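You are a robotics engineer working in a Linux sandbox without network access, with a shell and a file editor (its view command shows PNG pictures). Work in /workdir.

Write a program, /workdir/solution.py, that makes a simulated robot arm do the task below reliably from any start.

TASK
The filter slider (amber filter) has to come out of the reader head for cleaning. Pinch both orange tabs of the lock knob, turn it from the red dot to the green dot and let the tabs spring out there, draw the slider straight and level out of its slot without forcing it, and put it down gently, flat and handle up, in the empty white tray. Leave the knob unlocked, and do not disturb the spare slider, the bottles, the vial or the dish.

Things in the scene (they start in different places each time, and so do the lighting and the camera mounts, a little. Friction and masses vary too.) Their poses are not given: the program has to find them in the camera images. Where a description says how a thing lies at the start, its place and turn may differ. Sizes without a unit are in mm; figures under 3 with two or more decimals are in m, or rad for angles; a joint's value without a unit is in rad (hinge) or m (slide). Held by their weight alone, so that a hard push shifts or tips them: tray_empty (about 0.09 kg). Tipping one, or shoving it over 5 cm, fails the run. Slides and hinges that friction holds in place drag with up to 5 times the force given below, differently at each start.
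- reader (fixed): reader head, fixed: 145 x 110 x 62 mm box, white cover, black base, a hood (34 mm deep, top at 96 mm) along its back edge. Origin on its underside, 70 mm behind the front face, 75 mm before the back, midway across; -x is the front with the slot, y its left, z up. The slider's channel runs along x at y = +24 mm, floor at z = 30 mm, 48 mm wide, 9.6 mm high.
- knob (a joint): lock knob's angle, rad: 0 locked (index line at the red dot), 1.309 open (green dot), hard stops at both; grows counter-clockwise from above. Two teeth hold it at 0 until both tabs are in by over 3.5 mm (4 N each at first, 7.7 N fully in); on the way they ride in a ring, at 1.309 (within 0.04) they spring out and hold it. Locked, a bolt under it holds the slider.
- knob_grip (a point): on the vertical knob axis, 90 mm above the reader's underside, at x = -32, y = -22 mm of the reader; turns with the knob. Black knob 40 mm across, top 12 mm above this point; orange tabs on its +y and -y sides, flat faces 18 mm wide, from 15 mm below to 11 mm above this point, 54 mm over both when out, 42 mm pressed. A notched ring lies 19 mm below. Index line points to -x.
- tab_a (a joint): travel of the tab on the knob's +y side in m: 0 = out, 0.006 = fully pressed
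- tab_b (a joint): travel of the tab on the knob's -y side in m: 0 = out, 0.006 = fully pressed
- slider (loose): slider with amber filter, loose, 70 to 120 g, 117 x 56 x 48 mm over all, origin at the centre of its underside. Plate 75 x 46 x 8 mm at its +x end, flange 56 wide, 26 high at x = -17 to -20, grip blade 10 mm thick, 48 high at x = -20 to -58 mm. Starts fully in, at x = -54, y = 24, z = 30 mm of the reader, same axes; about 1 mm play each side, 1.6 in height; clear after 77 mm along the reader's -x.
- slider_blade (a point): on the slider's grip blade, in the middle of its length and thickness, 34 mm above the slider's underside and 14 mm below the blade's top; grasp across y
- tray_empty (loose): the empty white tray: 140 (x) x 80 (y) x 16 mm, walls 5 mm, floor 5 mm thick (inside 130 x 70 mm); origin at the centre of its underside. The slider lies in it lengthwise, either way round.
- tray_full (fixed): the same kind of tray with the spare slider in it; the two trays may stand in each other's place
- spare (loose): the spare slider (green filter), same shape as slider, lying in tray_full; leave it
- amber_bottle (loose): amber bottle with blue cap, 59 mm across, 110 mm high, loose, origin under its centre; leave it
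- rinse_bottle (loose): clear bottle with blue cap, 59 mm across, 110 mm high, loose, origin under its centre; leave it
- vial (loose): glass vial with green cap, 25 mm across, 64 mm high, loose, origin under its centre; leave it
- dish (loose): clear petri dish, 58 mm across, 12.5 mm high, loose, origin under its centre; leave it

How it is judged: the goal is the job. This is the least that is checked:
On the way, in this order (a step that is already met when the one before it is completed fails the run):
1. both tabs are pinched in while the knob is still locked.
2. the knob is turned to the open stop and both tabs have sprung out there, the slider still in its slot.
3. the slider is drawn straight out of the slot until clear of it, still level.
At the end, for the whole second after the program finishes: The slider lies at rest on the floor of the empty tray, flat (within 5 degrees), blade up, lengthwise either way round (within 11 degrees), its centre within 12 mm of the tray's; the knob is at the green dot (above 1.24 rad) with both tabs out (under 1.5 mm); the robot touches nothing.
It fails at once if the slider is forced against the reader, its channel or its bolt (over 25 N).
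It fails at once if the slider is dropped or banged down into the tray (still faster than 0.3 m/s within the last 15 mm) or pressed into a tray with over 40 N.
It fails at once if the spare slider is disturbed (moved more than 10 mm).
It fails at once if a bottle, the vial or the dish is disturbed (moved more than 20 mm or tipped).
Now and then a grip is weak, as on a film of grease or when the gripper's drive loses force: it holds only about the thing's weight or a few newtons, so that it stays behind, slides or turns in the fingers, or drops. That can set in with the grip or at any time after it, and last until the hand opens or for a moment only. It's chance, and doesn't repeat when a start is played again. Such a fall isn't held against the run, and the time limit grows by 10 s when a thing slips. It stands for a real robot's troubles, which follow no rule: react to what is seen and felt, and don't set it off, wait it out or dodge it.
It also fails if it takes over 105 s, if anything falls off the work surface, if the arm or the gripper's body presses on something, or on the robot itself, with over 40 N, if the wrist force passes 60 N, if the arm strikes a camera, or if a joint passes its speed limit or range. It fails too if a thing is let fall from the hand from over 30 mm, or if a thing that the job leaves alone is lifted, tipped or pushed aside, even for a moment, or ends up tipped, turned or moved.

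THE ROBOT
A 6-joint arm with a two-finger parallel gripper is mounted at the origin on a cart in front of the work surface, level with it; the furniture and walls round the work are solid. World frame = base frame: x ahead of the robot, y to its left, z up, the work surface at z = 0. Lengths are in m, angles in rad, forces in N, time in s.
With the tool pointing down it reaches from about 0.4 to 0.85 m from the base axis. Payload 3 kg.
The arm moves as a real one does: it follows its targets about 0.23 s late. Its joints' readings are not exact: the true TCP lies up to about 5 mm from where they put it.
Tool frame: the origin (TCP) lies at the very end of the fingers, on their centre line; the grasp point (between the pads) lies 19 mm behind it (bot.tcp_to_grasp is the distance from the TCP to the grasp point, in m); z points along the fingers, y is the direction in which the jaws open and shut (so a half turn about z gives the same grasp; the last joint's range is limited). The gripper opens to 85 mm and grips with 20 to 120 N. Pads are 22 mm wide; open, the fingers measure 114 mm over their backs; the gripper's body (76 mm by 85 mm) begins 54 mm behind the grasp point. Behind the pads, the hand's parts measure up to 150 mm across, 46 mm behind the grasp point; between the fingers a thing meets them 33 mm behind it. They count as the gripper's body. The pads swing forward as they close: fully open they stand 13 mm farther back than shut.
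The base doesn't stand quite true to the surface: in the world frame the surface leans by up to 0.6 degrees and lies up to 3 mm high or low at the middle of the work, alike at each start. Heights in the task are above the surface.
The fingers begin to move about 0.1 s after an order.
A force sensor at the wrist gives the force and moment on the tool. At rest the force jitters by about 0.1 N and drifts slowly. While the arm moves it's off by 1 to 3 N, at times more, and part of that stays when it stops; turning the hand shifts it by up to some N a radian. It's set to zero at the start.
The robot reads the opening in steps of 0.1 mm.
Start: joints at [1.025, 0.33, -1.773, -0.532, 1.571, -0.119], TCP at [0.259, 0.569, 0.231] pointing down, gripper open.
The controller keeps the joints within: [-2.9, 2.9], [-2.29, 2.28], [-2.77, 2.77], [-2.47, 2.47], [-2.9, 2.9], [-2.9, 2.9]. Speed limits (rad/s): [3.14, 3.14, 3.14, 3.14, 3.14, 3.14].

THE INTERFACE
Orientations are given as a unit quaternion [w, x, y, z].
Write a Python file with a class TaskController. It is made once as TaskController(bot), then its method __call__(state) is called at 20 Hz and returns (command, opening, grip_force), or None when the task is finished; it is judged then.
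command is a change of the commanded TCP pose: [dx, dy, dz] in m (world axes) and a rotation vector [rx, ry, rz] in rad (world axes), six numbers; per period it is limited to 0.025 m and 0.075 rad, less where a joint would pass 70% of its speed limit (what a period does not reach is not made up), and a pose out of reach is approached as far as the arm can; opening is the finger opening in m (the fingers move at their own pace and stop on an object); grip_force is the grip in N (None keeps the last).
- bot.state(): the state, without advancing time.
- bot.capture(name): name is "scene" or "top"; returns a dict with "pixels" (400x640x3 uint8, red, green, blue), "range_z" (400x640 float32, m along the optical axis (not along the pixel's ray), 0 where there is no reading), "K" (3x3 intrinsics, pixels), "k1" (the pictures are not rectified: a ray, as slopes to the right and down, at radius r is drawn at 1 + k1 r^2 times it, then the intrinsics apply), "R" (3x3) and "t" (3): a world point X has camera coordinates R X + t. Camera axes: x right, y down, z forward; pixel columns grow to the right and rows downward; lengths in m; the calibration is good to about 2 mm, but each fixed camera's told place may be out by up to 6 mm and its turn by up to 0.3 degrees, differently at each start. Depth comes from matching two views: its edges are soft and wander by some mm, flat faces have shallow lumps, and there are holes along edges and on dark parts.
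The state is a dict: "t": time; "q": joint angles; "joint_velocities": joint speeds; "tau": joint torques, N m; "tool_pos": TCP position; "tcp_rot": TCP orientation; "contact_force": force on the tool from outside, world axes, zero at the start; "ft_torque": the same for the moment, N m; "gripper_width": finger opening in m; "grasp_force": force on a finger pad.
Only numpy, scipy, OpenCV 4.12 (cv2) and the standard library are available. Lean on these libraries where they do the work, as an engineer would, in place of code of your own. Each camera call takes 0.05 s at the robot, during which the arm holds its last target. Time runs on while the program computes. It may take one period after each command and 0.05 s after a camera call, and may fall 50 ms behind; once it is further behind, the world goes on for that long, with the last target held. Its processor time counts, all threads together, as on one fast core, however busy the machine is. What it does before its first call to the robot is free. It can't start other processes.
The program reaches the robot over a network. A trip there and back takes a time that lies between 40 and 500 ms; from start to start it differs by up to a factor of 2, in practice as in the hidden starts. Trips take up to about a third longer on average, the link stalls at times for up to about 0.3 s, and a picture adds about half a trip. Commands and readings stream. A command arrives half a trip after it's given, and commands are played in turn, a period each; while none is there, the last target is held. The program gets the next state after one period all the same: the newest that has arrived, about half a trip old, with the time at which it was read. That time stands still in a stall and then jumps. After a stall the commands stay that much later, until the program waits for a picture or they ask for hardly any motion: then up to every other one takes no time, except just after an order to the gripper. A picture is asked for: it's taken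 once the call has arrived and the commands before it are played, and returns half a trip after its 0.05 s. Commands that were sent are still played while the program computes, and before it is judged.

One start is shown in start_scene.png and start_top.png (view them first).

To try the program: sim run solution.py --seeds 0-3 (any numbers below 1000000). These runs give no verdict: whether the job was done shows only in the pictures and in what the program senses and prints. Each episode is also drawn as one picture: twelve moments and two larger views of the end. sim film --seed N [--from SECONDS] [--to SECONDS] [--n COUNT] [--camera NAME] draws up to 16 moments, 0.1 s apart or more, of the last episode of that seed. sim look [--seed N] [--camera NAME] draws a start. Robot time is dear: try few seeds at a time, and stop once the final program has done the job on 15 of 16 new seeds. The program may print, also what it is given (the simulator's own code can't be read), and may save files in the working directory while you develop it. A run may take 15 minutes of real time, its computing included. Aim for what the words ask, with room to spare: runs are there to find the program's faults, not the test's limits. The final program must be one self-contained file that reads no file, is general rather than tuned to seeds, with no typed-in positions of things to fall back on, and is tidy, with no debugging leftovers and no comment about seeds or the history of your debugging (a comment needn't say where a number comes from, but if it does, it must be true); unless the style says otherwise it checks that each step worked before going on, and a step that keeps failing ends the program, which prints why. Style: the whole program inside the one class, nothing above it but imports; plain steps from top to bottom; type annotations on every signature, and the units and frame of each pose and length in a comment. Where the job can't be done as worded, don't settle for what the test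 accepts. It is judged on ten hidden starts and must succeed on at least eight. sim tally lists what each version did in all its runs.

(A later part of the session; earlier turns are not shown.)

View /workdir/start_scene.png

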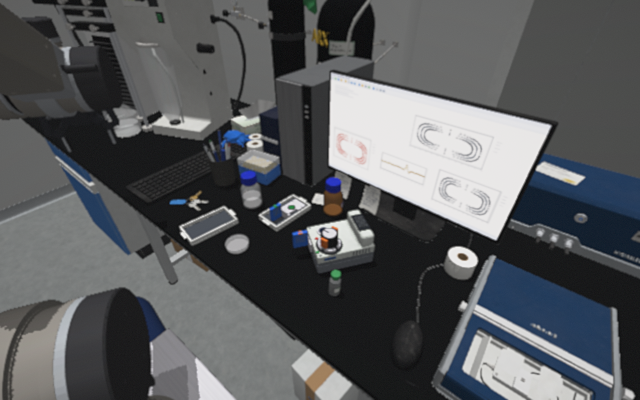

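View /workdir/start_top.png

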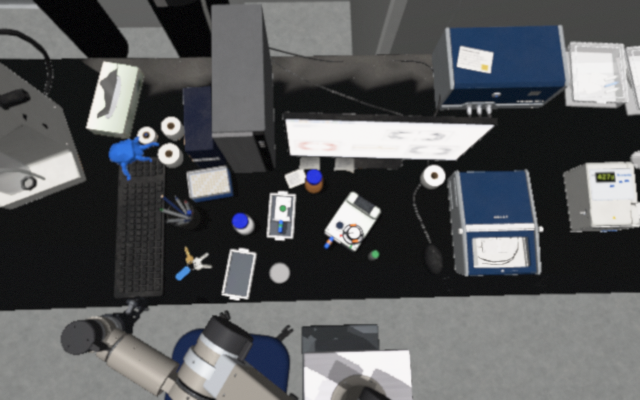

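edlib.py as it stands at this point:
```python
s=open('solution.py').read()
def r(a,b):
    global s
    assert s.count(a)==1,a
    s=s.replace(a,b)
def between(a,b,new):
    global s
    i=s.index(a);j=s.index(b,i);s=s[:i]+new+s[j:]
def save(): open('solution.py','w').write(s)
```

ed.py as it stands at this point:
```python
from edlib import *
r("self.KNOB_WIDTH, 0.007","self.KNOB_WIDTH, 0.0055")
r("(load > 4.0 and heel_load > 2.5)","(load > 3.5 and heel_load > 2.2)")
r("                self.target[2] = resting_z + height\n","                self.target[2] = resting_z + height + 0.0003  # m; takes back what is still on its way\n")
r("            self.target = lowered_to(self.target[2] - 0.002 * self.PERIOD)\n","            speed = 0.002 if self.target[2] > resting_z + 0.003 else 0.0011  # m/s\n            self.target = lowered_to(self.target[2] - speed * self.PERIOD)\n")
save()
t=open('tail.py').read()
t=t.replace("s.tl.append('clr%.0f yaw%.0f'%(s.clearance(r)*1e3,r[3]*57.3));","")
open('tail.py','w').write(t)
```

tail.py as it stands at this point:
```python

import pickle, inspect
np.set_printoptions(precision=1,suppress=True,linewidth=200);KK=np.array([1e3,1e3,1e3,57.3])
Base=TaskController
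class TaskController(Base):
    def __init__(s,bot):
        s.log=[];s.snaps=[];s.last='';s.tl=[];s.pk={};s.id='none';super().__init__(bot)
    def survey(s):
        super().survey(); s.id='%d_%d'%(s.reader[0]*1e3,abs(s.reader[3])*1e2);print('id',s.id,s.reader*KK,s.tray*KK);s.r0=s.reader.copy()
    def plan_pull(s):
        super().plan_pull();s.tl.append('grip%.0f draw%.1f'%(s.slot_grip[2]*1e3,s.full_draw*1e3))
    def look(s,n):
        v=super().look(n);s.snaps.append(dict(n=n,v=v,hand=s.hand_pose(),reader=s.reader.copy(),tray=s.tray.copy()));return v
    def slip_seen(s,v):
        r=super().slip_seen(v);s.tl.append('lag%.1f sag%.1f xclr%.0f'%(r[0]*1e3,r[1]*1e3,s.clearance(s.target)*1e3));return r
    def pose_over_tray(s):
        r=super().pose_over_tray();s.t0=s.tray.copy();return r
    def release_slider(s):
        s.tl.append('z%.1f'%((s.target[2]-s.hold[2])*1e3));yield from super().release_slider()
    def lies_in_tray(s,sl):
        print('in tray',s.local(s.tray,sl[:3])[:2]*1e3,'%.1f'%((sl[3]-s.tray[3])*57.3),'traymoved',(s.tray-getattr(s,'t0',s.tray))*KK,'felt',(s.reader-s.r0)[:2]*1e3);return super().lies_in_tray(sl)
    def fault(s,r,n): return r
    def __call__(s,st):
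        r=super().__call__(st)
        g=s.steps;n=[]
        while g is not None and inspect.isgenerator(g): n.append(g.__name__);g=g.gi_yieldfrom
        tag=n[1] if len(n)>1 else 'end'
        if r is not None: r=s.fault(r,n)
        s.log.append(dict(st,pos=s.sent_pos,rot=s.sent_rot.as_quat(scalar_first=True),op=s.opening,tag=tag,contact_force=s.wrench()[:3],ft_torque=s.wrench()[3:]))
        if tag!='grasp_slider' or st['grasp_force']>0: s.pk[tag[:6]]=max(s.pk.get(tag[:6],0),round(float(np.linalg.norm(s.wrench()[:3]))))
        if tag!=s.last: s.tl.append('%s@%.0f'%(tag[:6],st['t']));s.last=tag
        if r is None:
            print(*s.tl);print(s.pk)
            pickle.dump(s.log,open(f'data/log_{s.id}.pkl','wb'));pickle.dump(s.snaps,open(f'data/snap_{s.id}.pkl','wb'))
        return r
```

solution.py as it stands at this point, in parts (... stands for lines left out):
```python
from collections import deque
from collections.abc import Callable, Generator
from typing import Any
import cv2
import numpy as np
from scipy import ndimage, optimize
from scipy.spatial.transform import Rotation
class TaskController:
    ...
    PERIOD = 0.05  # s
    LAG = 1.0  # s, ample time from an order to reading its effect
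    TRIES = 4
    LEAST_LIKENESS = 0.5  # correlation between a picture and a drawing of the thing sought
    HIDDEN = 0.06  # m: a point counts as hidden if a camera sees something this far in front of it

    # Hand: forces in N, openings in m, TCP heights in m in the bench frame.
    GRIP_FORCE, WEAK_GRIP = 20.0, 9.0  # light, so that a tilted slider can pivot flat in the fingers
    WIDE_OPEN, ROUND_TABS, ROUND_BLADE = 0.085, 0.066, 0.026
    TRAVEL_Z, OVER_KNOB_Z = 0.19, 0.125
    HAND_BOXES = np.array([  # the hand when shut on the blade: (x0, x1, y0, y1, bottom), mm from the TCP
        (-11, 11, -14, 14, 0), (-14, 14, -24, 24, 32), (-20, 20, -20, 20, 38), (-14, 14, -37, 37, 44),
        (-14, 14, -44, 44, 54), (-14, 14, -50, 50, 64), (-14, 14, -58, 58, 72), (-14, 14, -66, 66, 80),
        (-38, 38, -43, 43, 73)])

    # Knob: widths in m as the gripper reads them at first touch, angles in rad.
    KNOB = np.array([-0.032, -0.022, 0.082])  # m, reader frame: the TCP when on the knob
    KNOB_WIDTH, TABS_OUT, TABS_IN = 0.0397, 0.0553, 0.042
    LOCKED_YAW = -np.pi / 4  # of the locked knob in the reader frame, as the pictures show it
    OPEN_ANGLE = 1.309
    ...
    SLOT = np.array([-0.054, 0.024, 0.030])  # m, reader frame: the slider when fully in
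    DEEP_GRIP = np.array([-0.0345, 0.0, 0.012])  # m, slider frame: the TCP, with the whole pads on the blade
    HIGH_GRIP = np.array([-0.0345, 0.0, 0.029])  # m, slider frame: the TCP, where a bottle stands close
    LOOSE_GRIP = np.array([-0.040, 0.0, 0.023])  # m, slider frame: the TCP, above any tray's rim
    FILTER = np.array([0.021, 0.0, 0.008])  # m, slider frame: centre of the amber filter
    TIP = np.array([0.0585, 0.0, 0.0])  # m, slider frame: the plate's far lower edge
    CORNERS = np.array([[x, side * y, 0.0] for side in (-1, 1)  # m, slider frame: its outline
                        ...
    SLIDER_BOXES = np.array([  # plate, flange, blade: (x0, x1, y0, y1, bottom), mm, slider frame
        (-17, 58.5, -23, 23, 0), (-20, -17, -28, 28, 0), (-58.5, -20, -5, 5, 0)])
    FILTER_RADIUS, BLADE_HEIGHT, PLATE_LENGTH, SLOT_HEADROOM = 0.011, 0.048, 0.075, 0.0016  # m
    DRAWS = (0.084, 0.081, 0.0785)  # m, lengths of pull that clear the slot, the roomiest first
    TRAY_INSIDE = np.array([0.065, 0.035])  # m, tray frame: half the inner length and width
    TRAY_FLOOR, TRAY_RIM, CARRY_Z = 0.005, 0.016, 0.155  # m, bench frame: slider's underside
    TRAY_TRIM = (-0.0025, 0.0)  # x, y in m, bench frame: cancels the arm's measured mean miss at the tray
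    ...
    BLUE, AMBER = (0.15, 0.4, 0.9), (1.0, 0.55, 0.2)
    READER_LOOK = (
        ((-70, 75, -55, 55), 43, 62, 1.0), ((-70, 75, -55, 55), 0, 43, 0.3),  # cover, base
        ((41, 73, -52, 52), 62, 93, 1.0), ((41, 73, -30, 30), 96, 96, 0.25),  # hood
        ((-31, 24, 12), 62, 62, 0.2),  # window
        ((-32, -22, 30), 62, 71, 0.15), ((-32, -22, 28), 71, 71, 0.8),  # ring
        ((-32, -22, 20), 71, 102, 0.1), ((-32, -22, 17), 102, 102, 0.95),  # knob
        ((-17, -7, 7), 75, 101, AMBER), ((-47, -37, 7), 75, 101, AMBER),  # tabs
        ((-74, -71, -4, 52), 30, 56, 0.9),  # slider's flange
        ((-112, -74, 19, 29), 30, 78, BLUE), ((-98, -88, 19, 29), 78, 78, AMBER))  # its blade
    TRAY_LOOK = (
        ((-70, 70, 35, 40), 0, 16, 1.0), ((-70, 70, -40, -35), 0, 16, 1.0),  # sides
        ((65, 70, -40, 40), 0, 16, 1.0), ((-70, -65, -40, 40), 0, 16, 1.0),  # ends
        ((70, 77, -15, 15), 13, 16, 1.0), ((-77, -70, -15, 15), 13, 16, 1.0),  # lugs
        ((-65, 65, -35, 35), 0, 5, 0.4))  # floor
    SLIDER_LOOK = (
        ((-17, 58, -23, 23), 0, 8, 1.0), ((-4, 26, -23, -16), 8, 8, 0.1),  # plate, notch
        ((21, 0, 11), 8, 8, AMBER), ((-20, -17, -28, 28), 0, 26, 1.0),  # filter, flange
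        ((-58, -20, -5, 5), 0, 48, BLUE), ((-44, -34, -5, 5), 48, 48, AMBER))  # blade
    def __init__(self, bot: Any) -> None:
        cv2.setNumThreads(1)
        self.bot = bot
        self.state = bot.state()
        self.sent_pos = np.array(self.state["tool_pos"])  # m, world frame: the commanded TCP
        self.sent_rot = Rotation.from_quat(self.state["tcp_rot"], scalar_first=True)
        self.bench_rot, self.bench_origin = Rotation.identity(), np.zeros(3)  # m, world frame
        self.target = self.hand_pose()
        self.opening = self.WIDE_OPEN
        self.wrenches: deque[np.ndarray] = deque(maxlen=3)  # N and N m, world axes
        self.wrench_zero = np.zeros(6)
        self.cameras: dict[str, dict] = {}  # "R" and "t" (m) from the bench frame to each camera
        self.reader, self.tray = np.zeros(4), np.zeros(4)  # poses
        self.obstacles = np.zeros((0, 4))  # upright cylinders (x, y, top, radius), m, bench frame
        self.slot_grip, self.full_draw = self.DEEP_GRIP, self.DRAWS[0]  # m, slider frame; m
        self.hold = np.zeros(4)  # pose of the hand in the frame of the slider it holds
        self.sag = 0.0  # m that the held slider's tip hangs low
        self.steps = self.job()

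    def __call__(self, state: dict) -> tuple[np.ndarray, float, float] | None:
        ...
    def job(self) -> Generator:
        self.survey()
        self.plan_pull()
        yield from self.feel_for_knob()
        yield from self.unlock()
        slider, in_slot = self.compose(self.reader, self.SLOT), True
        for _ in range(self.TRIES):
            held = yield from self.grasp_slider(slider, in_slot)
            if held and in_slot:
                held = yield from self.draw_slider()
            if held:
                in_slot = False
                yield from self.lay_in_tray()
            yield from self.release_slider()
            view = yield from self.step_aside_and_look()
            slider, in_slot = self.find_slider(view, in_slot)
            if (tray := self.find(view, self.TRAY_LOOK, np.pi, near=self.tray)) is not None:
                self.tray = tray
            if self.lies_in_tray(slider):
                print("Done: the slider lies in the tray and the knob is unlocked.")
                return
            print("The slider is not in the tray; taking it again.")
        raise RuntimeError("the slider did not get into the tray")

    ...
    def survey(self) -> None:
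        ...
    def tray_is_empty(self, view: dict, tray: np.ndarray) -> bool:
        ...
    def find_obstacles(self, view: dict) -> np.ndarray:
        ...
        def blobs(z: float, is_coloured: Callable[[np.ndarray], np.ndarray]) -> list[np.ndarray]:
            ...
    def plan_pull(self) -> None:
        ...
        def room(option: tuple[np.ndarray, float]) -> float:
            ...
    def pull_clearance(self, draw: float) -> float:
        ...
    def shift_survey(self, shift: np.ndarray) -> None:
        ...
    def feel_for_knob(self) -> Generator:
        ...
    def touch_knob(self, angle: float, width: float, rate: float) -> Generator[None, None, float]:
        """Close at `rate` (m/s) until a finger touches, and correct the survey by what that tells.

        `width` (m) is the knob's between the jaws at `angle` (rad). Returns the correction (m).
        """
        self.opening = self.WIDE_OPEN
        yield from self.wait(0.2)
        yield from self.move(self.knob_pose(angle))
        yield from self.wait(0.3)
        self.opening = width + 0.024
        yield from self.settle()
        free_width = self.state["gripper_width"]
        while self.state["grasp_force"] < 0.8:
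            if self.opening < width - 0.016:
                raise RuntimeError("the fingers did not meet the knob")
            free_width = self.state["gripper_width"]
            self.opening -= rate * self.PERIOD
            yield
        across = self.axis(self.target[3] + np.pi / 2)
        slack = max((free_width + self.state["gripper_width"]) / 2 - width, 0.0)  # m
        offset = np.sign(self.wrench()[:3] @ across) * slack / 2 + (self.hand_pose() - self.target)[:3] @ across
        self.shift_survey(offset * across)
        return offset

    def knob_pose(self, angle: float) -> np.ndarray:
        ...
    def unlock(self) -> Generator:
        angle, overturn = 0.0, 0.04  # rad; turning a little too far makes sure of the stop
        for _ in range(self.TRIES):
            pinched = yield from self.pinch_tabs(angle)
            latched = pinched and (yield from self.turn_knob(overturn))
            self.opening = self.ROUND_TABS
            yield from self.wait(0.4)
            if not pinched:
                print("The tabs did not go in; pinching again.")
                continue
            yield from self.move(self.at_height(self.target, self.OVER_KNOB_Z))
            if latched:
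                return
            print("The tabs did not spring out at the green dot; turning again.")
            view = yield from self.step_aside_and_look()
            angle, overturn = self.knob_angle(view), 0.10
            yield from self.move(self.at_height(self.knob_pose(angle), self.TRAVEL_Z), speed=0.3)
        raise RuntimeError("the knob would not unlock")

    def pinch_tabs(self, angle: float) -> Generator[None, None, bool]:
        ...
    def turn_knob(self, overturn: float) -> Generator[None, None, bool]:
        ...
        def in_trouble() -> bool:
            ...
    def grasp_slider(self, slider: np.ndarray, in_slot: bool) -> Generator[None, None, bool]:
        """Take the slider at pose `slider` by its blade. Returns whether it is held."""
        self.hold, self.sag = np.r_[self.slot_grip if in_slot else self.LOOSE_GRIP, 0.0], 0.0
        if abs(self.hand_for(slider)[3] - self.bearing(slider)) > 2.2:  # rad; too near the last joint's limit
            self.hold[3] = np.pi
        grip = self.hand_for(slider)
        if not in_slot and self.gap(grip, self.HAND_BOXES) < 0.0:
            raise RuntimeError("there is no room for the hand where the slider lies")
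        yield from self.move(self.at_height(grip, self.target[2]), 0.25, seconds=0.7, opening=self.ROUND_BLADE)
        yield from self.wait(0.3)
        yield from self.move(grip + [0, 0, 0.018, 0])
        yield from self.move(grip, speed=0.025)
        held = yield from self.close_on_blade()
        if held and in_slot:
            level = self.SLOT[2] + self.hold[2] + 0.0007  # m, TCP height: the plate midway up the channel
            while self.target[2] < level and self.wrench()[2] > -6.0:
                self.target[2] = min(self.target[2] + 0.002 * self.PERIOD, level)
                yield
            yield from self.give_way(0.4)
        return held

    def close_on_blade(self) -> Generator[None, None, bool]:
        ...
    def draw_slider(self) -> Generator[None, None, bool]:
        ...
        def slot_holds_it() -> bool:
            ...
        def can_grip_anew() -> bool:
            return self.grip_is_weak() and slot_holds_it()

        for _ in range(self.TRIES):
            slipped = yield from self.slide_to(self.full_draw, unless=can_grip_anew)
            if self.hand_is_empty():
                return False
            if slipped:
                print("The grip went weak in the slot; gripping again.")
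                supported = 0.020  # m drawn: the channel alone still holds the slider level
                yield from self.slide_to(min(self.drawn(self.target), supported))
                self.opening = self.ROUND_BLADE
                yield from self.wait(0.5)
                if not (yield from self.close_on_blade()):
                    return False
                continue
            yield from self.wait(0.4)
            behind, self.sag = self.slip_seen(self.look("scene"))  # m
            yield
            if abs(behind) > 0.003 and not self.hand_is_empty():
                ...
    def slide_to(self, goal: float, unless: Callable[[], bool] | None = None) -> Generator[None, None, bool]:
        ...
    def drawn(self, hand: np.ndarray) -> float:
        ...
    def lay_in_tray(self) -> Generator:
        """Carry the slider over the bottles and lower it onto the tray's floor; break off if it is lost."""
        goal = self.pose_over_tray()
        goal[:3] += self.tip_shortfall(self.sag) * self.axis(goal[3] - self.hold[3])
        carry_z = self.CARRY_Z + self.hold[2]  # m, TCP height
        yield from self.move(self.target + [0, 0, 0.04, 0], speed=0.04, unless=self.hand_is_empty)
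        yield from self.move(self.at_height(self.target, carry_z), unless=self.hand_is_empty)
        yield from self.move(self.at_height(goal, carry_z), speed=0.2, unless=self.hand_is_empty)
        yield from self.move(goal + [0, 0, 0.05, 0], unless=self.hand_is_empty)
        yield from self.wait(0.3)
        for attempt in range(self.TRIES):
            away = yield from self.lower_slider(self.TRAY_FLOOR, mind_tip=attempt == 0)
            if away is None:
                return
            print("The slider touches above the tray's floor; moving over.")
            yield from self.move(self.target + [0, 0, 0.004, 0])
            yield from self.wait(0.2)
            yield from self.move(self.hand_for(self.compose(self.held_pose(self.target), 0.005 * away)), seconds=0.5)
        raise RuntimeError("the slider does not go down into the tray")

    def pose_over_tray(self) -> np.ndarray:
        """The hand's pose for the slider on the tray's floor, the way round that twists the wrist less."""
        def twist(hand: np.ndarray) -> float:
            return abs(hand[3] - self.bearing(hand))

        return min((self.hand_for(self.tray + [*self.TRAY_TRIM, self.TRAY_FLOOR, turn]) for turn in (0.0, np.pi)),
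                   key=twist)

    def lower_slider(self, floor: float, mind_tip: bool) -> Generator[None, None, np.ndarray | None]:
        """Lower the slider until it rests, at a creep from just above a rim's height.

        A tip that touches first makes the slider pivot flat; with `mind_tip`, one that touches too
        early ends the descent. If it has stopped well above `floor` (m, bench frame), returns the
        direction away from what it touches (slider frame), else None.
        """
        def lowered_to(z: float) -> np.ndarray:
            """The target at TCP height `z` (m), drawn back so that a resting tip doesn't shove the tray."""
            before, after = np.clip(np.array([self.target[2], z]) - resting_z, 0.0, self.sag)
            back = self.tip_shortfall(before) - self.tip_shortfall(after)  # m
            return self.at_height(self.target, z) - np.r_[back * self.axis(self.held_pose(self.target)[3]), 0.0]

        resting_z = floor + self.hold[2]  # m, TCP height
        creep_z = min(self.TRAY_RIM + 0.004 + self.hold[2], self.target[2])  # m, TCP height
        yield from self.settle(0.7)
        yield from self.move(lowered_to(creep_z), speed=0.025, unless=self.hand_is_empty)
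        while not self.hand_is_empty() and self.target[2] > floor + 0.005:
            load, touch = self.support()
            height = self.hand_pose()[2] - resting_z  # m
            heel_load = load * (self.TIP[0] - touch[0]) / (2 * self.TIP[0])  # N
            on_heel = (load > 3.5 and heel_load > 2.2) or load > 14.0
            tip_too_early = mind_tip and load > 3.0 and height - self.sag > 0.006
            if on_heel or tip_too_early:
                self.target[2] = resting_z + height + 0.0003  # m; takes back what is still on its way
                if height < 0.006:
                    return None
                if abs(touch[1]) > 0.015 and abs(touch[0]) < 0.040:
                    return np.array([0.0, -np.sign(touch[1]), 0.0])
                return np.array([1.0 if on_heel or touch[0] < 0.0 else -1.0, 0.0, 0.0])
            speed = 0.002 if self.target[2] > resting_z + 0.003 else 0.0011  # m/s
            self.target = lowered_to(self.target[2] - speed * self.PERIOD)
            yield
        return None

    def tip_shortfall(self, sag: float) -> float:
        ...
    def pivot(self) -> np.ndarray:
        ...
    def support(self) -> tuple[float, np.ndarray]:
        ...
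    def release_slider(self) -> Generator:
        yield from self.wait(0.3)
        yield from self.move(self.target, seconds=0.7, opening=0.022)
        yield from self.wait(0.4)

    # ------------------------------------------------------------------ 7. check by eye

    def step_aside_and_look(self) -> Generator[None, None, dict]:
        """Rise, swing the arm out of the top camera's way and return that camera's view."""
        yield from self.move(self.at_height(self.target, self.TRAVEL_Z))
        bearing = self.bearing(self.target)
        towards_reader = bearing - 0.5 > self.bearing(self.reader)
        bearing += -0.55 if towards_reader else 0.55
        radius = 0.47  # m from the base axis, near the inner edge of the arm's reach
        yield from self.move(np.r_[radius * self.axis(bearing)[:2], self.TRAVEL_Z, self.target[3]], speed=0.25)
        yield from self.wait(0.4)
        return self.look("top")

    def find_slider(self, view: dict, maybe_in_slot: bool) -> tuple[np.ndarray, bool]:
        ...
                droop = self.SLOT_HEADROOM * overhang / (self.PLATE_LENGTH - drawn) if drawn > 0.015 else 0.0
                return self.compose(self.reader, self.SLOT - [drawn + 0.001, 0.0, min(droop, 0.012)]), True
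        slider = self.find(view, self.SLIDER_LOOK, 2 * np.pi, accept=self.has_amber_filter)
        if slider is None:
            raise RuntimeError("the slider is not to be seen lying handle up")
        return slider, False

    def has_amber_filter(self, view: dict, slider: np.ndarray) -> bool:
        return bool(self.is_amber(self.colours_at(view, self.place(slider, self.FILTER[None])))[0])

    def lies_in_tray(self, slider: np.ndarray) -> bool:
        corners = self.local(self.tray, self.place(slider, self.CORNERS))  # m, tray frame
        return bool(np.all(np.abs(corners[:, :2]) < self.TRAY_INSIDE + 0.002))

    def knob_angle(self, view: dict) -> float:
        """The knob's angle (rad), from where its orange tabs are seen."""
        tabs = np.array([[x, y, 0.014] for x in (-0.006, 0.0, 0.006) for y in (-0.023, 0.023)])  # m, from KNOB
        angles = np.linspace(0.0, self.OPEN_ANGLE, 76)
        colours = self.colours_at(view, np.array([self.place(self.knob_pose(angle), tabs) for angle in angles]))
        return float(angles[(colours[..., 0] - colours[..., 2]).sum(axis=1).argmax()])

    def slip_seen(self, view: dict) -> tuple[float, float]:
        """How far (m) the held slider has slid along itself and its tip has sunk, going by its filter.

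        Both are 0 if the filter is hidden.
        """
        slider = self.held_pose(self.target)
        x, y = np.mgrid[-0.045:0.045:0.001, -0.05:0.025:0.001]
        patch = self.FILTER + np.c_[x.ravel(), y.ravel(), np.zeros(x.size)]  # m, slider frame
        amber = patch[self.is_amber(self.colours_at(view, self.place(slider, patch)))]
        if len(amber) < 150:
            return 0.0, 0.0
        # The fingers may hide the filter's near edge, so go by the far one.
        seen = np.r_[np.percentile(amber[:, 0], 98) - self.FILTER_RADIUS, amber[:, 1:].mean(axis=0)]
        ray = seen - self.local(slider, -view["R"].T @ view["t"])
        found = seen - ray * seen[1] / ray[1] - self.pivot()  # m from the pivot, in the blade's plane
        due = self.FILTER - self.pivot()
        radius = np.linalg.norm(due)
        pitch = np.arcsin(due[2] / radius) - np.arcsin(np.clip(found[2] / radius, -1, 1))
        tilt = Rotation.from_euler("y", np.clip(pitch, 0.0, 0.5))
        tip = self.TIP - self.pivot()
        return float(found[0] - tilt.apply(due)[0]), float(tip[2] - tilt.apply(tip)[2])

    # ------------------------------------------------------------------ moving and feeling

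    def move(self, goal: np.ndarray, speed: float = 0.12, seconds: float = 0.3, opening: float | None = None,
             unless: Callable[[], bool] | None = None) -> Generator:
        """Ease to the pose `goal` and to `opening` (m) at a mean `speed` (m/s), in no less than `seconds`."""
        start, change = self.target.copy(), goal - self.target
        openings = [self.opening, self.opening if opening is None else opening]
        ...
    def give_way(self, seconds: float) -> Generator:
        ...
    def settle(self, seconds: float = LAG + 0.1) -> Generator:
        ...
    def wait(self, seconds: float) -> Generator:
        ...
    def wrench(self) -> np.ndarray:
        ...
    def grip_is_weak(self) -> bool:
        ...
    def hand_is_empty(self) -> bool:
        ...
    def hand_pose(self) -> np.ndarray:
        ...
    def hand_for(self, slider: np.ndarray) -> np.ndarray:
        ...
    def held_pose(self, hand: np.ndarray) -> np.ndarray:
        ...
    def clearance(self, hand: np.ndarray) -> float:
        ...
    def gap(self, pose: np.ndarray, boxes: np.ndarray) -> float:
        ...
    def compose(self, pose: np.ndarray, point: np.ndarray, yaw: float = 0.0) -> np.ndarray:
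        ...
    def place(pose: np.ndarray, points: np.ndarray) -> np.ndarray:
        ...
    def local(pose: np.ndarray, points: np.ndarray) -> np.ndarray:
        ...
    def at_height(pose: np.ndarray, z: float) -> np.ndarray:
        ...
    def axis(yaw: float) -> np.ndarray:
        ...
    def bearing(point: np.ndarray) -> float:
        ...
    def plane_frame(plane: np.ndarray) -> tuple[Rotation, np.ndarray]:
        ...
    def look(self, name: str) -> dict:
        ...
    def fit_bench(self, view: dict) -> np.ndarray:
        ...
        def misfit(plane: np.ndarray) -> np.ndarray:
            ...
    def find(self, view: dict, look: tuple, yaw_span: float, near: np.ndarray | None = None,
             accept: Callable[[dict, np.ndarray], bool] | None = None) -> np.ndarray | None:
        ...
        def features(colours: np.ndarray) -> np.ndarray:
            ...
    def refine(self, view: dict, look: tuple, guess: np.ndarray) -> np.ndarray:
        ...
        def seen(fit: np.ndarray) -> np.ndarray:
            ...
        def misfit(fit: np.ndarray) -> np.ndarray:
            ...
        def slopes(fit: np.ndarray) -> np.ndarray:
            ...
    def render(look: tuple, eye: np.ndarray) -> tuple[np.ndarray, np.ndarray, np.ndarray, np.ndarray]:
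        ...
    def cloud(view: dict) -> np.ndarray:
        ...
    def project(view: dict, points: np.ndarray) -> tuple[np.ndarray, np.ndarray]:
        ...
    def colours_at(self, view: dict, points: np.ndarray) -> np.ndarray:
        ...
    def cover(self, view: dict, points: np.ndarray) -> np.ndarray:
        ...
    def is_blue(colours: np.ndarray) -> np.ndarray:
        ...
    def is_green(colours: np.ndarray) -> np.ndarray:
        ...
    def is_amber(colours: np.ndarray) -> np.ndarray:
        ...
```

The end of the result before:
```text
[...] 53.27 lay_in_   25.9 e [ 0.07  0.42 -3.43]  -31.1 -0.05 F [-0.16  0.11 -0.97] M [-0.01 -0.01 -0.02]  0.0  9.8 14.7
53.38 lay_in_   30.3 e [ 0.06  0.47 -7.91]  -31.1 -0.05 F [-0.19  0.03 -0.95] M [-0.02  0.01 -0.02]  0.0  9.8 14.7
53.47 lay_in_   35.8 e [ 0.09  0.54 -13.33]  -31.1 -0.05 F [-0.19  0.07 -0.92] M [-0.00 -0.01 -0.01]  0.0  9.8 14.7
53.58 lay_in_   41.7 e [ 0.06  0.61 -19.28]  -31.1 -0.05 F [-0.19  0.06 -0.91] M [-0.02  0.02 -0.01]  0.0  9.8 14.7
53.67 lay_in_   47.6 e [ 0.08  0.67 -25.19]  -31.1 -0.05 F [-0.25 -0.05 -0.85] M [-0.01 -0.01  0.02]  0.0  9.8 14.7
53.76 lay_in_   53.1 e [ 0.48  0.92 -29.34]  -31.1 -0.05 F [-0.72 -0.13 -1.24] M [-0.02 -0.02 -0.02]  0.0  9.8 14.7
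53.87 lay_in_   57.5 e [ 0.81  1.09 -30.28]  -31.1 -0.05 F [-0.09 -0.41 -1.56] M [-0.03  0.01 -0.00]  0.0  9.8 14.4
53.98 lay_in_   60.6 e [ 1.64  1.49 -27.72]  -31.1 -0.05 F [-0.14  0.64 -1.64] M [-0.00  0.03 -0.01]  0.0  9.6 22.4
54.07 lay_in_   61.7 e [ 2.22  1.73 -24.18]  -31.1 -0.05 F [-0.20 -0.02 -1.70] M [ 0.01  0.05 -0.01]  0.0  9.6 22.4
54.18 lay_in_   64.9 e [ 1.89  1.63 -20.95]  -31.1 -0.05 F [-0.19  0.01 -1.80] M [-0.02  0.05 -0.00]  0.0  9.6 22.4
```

```bash
cd /workdir; cat > ed.py <<'E'
from edlib import *
r("        self.opening = self.WIDE_OPEN\n        yield from self.wait(0.2)","        self.opening = self.WIDE_OPEN\n        yield from self.wait(0.4)")
r("        self.sag = 0.0  # m that the held slider's tip hangs low\n","        self.sink, self.sag = 0.0, 0.0  # m: it may have slid down so far, or its tip may hang so low\n")
r("        self.hold, self.sag = np.r_[self.slot_grip if in_slot else self.LOOSE_GRIP, 0.0], 0.0\n","        self.hold = np.r_[self.slot_grip if in_slot else self.LOOSE_GRIP, 0.0]\n        self.sink, self.sag = 0.0, 0.0\n")
r('''            behind, self.sag = self.slip_seen(self.look("scene"))  # m
''','''            behind = self.measure_slip(self.look("scene"))  # m
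''')
r("if abs(behind) > 0.003 and not self.hand_is_empty():","if abs(behind) > 0.003 and self.sink < 0.004 and not self.hand_is_empty():")
r("        goal[:3] += self.tip_shortfall(self.sag) * self.axis(goal[3] - self.hold[3])\n","")
r("        yield from self.move(goal + [0, 0, 0.05, 0], unless=self.hand_is_empty)\n",'''        yield from self.wait(0.6)
        if self.hand_is_empty():
            return
        self.measure_slip(self.look("scene"))
        goal[:3] += self.tip_shortfall(self.sag) * self.axis(goal[3] - self.hold[3]) 
        yield from self.move(goal + [0, 0, 0.05, 0], unless=self.hand_is_empty)
''')
between("    def slip_seen","    # ------------------------------------------------------------------ moving",'''    def measure_slip(self, view: dict) -> float:
        """Set `sink` and `sag` by where the held slider's filter is seen, unless that is hidden.

        Returns how far (m) the slider has slid along itself.
        """
        slider = self.held_pose(self.target)
        x, y = np.mgrid[-0.06:0.045:0.001, -0.07:0.025:0.001]
        patch = self.FILTER + np.dstack([x, y, np.zeros(x.shape)])  # m, slider frame
        labels, _ = ndimage.label(self.is_amber(self.colours_at(view, self.place(slider, patch))))
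        areas = np.bincount(labels.ravel())  # mm^2
        areas[(areas < 200) | (areas > 800)] = 0
        if not areas.any():
            return 0.0
        amber = patch[labels == areas.argmax()]
        # The fingers may hide the filter's near edge, so go by the far one.
        seen = np.r_[np.percentile(amber[:, 0], 98) - self.FILTER_RADIUS, amber[:, 1:].mean(axis=0)]
        ray = seen - self.local(slider, -view["R"].T @ view["t"])
        forward, _, up = seen - ray * seen[1] / ray[1] - self.FILTER  # m, in the blade's plane
        # Turning about the pads takes the filter down and back; the rest is sliding.
        arms = np.array([self.FILTER, self.TIP]) - self.pivot()  # m, slider frame
        pitches = Rotation.from_euler("y", np.arange(0.0, 0.5, 0.005))
        filter_moves, tip_moves = (pitches.apply(arm) - arm for arm in arms)
        k = max(np.count_nonzero((filter_moves[:, 0] >= forward) & (filter_moves[:, 2] >= up)) - 1, 0)
        self.sink, self.sag = max(filter_moves[k, 2] - up, 0.0), -tip_moves[k, 2]
        return float(forward - filter_moves[k, 0])

''')
r("self.axis(goal[3] - self.hold[3]) \n","self.axis(goal[3] - self.hold[3])\n")
r("# m: it may have slid down so far, or its tip may hang so low","# m that it has slid down in the fingers, and that its tip hangs lower")
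r("        resting_z = floor + self.hold[2]  # m, TCP height\n        creep_z = min(self.TRAY_RIM + 0.004 + self.hold[2], self.target[2])",
  "        resting_z = floor + self.hold[2] + self.sink  # m, TCP height\n        creep_z = min(resting_z - floor + self.TRAY_RIM + 0.003, self.target[2])")
r("            load, touch = self.support()\n","            load, touch = self.support()\n            if load < 0.8:\n                self.wrench_zero += 0.05 * self.wrench()  # follow the sensor's drift until something touches\n")
r("mind_tip and load > 3.0 and","mind_tip and load > 3.5 and")
between("                if abs(touch[1]) > 0.015 and","            speed = 0.002",'''                if not on_heel:
                    return np.array([-1.0, 0.0, 0.0])
                return np.array([0.0, -np.sign(touch[1]), 0.0] if abs(touch[1]) > 0.015 else [1.0, 0.0, 0.0])
''')
r('''            view = yield from self.step_aside_and_look()
            slider, in_slot = self.find_slider(view, in_slot)
            if (tray := self.find(view, self.TRAY_LOOK, np.pi, near=self.tray)) is not None:
                self.tray = tray
''','''            slider, in_slot = yield from self.locate_slider(in_slot)
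''')
r("            view = yield from self.step_aside_and_look()\n            angle","            view = yield from self.look_down_from(self.bearing(self.reader) + self.ASIDE)\n            angle")
r("    TRAVEL_Z, OVER_KNOB_Z = 0.19, 0.125\n","    TRAVEL_Z, OVER_KNOB_Z = 0.19, 0.125\n    ASIDE = 0.55  # rad about the base that takes the arm off a place as the top camera sees it\n")
between("    def step_aside_and_look","    def has_amber_filter",'''    def locate_slider(self, maybe_in_slot: bool) -> Generator[None, None, tuple[np.ndarray, bool]]:
        """Find the slider and the tray anew. Returns the slider's pose and whether it is still in the slot."""
        here, reader = self.bearing(self.target), self.bearing(self.reader)  # rad about the base
        right, left = max(here - self.ASIDE, reader - 0.1), here + self.ASIDE
        for bearing in (right, left) if here - right > 0.45 else (left, right):
            view = yield from self.look_down_from(bearing)
            if maybe_in_slot and (slider := self.find_in_slot(view)) is not None:
                return slider, True
            slider = self.find(view, self.SLIDER_LOOK, 2 * np.pi, accept=self.shows_amber_slider)
            if slider is not None:
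                tray = self.find(view, self.TRAY_LOOK, np.pi, near=self.tray, accept=self.in_plain_view)
                self.tray = self.tray if tray is None else tray
                return slider, False
        raise RuntimeError("the slider is not to be seen lying handle up")

    def look_down_from(self, bearing: float) -> Generator[None, None, dict]:
        """Rise, swing the arm to `bearing` (rad about the base) and return the top camera's view."""
        radius = 0.47  # m from the base axis, near the inner edge of the arm's reach
        yaw = np.clip(self.target[3], bearing - self.MOST_TWIST, bearing + self.MOST_TWIST)
        yield from self.move(self.at_height(self.target, self.TRAVEL_Z))
        yield from self.move(np.r_[radius * self.axis(bearing)[:2], self.TRAVEL_Z, yaw], speed=0.25)
        yield from self.wait(0.4)
        return self.look("top")

    def find_in_slot(self, view: dict) -> np.ndarray | None:
        """The slider's pose if it sticks in the slot, by spots on either side of each end of its blue blade."""
        draws = np.arange(0.0, 0.1, 0.001)  # m
        spots = self.SLOT + [[x, 0.0, self.BLADE_HEIGHT] for x in (-0.063, -0.053, -0.025, -0.015)]  # m, reader frame
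        colours = self.colours_at(view, self.place(self.reader, spots - draws[:, None, None] * [1, 0, 0]))
        blue = ndimage.uniform_filter1d(colours[..., 2] - colours[..., 0], 9, axis=0).clip(0)
        match = blue[:, [1, 2]].min(axis=1) - blue[:, [0, 3]].mean(axis=1)
        drawn = draws[match.argmax()] + 0.001  # m, erring away from the flange
        if match.max() < 0.15 or drawn > self.PLATE_LENGTH - 0.004:
            return None
        overhang = drawn + 0.019  # m from the slot's mouth to the grip
        droop = self.SLOT_HEADROOM * overhang / (self.PLATE_LENGTH - drawn) if drawn > 0.015 else 0.0  # m
        return self.compose(self.reader, self.SLOT - [drawn, 0.0, min(droop, 0.012)])

''')
between("    def has_amber_filter","    def lies_in_tray",'''    def shows_amber_slider(self, view: dict, slider: np.ndarray) -> bool:
        amber = self.is_amber(self.colours_at(view, self.place(slider, self.FILTER[None])))[0]
        return bool(amber) and self.in_plain_view(view, slider)

    def in_plain_view(self, view: dict, pose: np.ndarray) -> bool:
        """Whether nearly all of a patch of the slider's size at `pose` is unhidden."""
        x, y = np.mgrid[-0.06:0.061:0.005, -0.025:0.026:0.005]  # m, frame of the pose
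        patch = self.place(pose, np.dstack([x, y, np.full(x.shape, self.TRAY_RIM)]))
        return bool(np.mean(self.cover(view, patch) < self.HIDDEN) > 0.8)

''')
r("> 2.2:  # rad; too near the last joint's limit","> self.MOST_TWIST:")
r("    ASIDE = ","    MOST_TWIST = 2.4  # rad between the hand's yaw and the arm's bearing, within the last joint's range\n    ASIDE = ")
save()
t=open('tail.py').read()
i=t.index('    def slip_seen');j=t.index('    def pose_over')
t=t[:i]+"    def measure_slip(s,v):\n        r=super().measure_slip(v);s.tl.append('[lag%.2f sink%.1f sag%.1f]'%(r*1e3,s.sink*1e3,s.sag*1e3));pickle.dump(s.snaps,open(f'data/snap_{s.id}.pkl','wb'));return r\n"+t[j:]
t=t.replace("        if r is None:\n","        if len(s.log)%20==0 and tag=='lay_in_tray' and 'FAULTS' in globals(): open(f'data/tl_{s.id}.txt','w').write(' '.join(s.tl))\n        if r is None:\n")
open('tail.py','w').write(t)
E
python3 ed.py
(cat solution.py tail.py faults.py; echo "FAULTS={'587':'drop','526':'drop2','612':'tilt','555':'tilt2'}") > dev.py; for s in 1-2 4-5; do sim run dev.py --seeds $s | grep -v printed; done
```

```text
seed 1: ran (77.23 s, 3.86 s of it while the program computed)
  peaks (forces smoothed over 0.04 s; joint_speed as a share of its limit): {'wrist_N': 22.04, 'joint_speed': 0.42}
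    id 587_48 [587.5 -89.4   0.  -27.6] [658.9 164.3   0.    1.5]
    in tray [-190.  -163.4] -31.3 traymoved [ 0. -0.  0.  0.] felt [ 2.8 -2.4]
    The slider is not in the tray; taking it again.
    in tray [ 0.5 -1.2] 0.3 traymoved [-0.8 -0.   0.  -0. ] felt [ 2.8 -2.4]
    Done: the slider lies in the tray and the knob is unlocked.
    grip12 draw84.0 feel_f@0 unlock@17 grasp_@26 draw_s@32 [lag-1.51 sink0.0 sag-0.0] lay_in@39 z69.6 releas@41 locate@42 grasp_@44 lay_in@53 [lag-0.49 sink0.0 sag-0.0] z5.7 releas@70 locate@71 end@74
    {'feel_f': 19, 'unlock': 24, 'grasp_': 4, 'draw_s': 3, 'lay_in': 4, 'releas': 9, 'locate': 2, 'end': 1}
seed 2: ran (93.06 s, 5.21 s of it while the program computed)
  peaks (forces smoothed over 0.04 s; joint_speed as a share of its limit): {'wrist_N': 19.27, 'joint_speed': 0.42}
    id 526_95 [ 526.3 -141.2    0.   -54.7] [507.7 366.4   0.  -14.1]
    The grip went weak in the slot; gripping again.
    The grip on the blade is weak; gripping again.
    in tray [  76.3 -302.5] -64.3 traymoved [-0.  0.  0.  0.] felt [ 0.9 -1.8]
    The slider is not in the tray; taking it again.
    in tray [0.3 2.4] 0.1 traymoved [-0.6 -0.9  0.   0.1] felt [ 0.9 -1.8]
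    Done: the slider lies in the tray and the knob is unlocked.
    grip12 draw84.0 feel_f@0 unlock@19 grasp_@27 draw_s@33 [lag-0.05 sink0.0 sag-0.0] lay_in@48 z155.0 releas@52 locate@53 grasp_@59 lay_in@68 [lag0.02 sink0.0 sag-0.0] z4.9 releas@86 locate@87 end@90
    {'feel_f': 19, 'unlock': 16, 'grasp_': 4, 'draw_s': 10, 'lay_in': 5, 'releas': 11, 'locate': 3, 'end': 1}
seed 1 drawn, picture: /workdir/pics/film_87_1.png
seed 2 drawn, picture: /workdir/pics/film_87_2.png
2 run
seed 4: ran (91.46 s, 3.83 s of it while the program computed)
  peaks (forces smoothed over 0.04 s; joint_speed as a share of its limit): {'wrist_N': 28.84, 'joint_speed': 0.42}
    id 612_96 [612.  -65.9   0.  -55.1] [572.8 136.1   0.   -1.3]
    in tray [-14.9 -75.8] -54.7 traymoved [-0.1  0.1  0.  -0.1] felt [7.  0.7]
    The slider is not in the tray; taking it again.
    in tray [2.6 0.1] -0.2 traymoved [-0.5  0.   0.   0.1] felt [7.  0.7]
    Done: the slider lies in the tray and the knob is unlocked.
    grip12 draw84.0 feel_f@0 unlock@18 grasp_@26 draw_s@32 [lag-0.06 sink16.2 sag12.7] lay_in@40 z100.4 releas@42 locate@44 grasp_@46 lay_in@54 [lag-2.65 sink0.0 sag-0.0] z-8.1 releas@84 locate@85 end@88
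    {'feel_f': 17, 'unlock': 32, 'grasp_': 3, 'draw_s': 3, 'lay_in': 8, 'releas': 14, 'locate': 3, 'end': 0}
seed 5: ran (65.53 s, 2.58 s of it while the program computed)
  peaks (forces smoothed over 0.04 s; joint_speed as a share of its limit): {'wrist_N': 17.25, 'joint_speed': 0.42}
    id 555_84 [555.9 -56.5   0.  -48.7] [480.5 370.9   0.  -10.8]
    in tray [1.8 1.8] 0.9 traymoved [-0.3 -0.6  0.   0. ] felt [2.6 1.7]
    Done: the slider lies in the tray and the knob is unlocked.
    grip12 draw84.0 feel_f@0 unlock@18 grasp_@27 draw_s@33 [lag-0.14 sink0.0 sag-0.0] lay_in@40 [lag0.03 sink24.8 sag-0.0] z28.4 releas@58 locate@60 end@62
    {'feel_f': 16, 'unlock': 16, 'grasp_': 3, 'draw_s': 5, 'lay_in': 8, 'releas': 13, 'locate': 2, 'end': 1}
seed 4 drawn, picture: /workdir/pics/film_89_4.png
seed 5 drawn, picture: /workdir/pics/film_89_5.png
2 run
```

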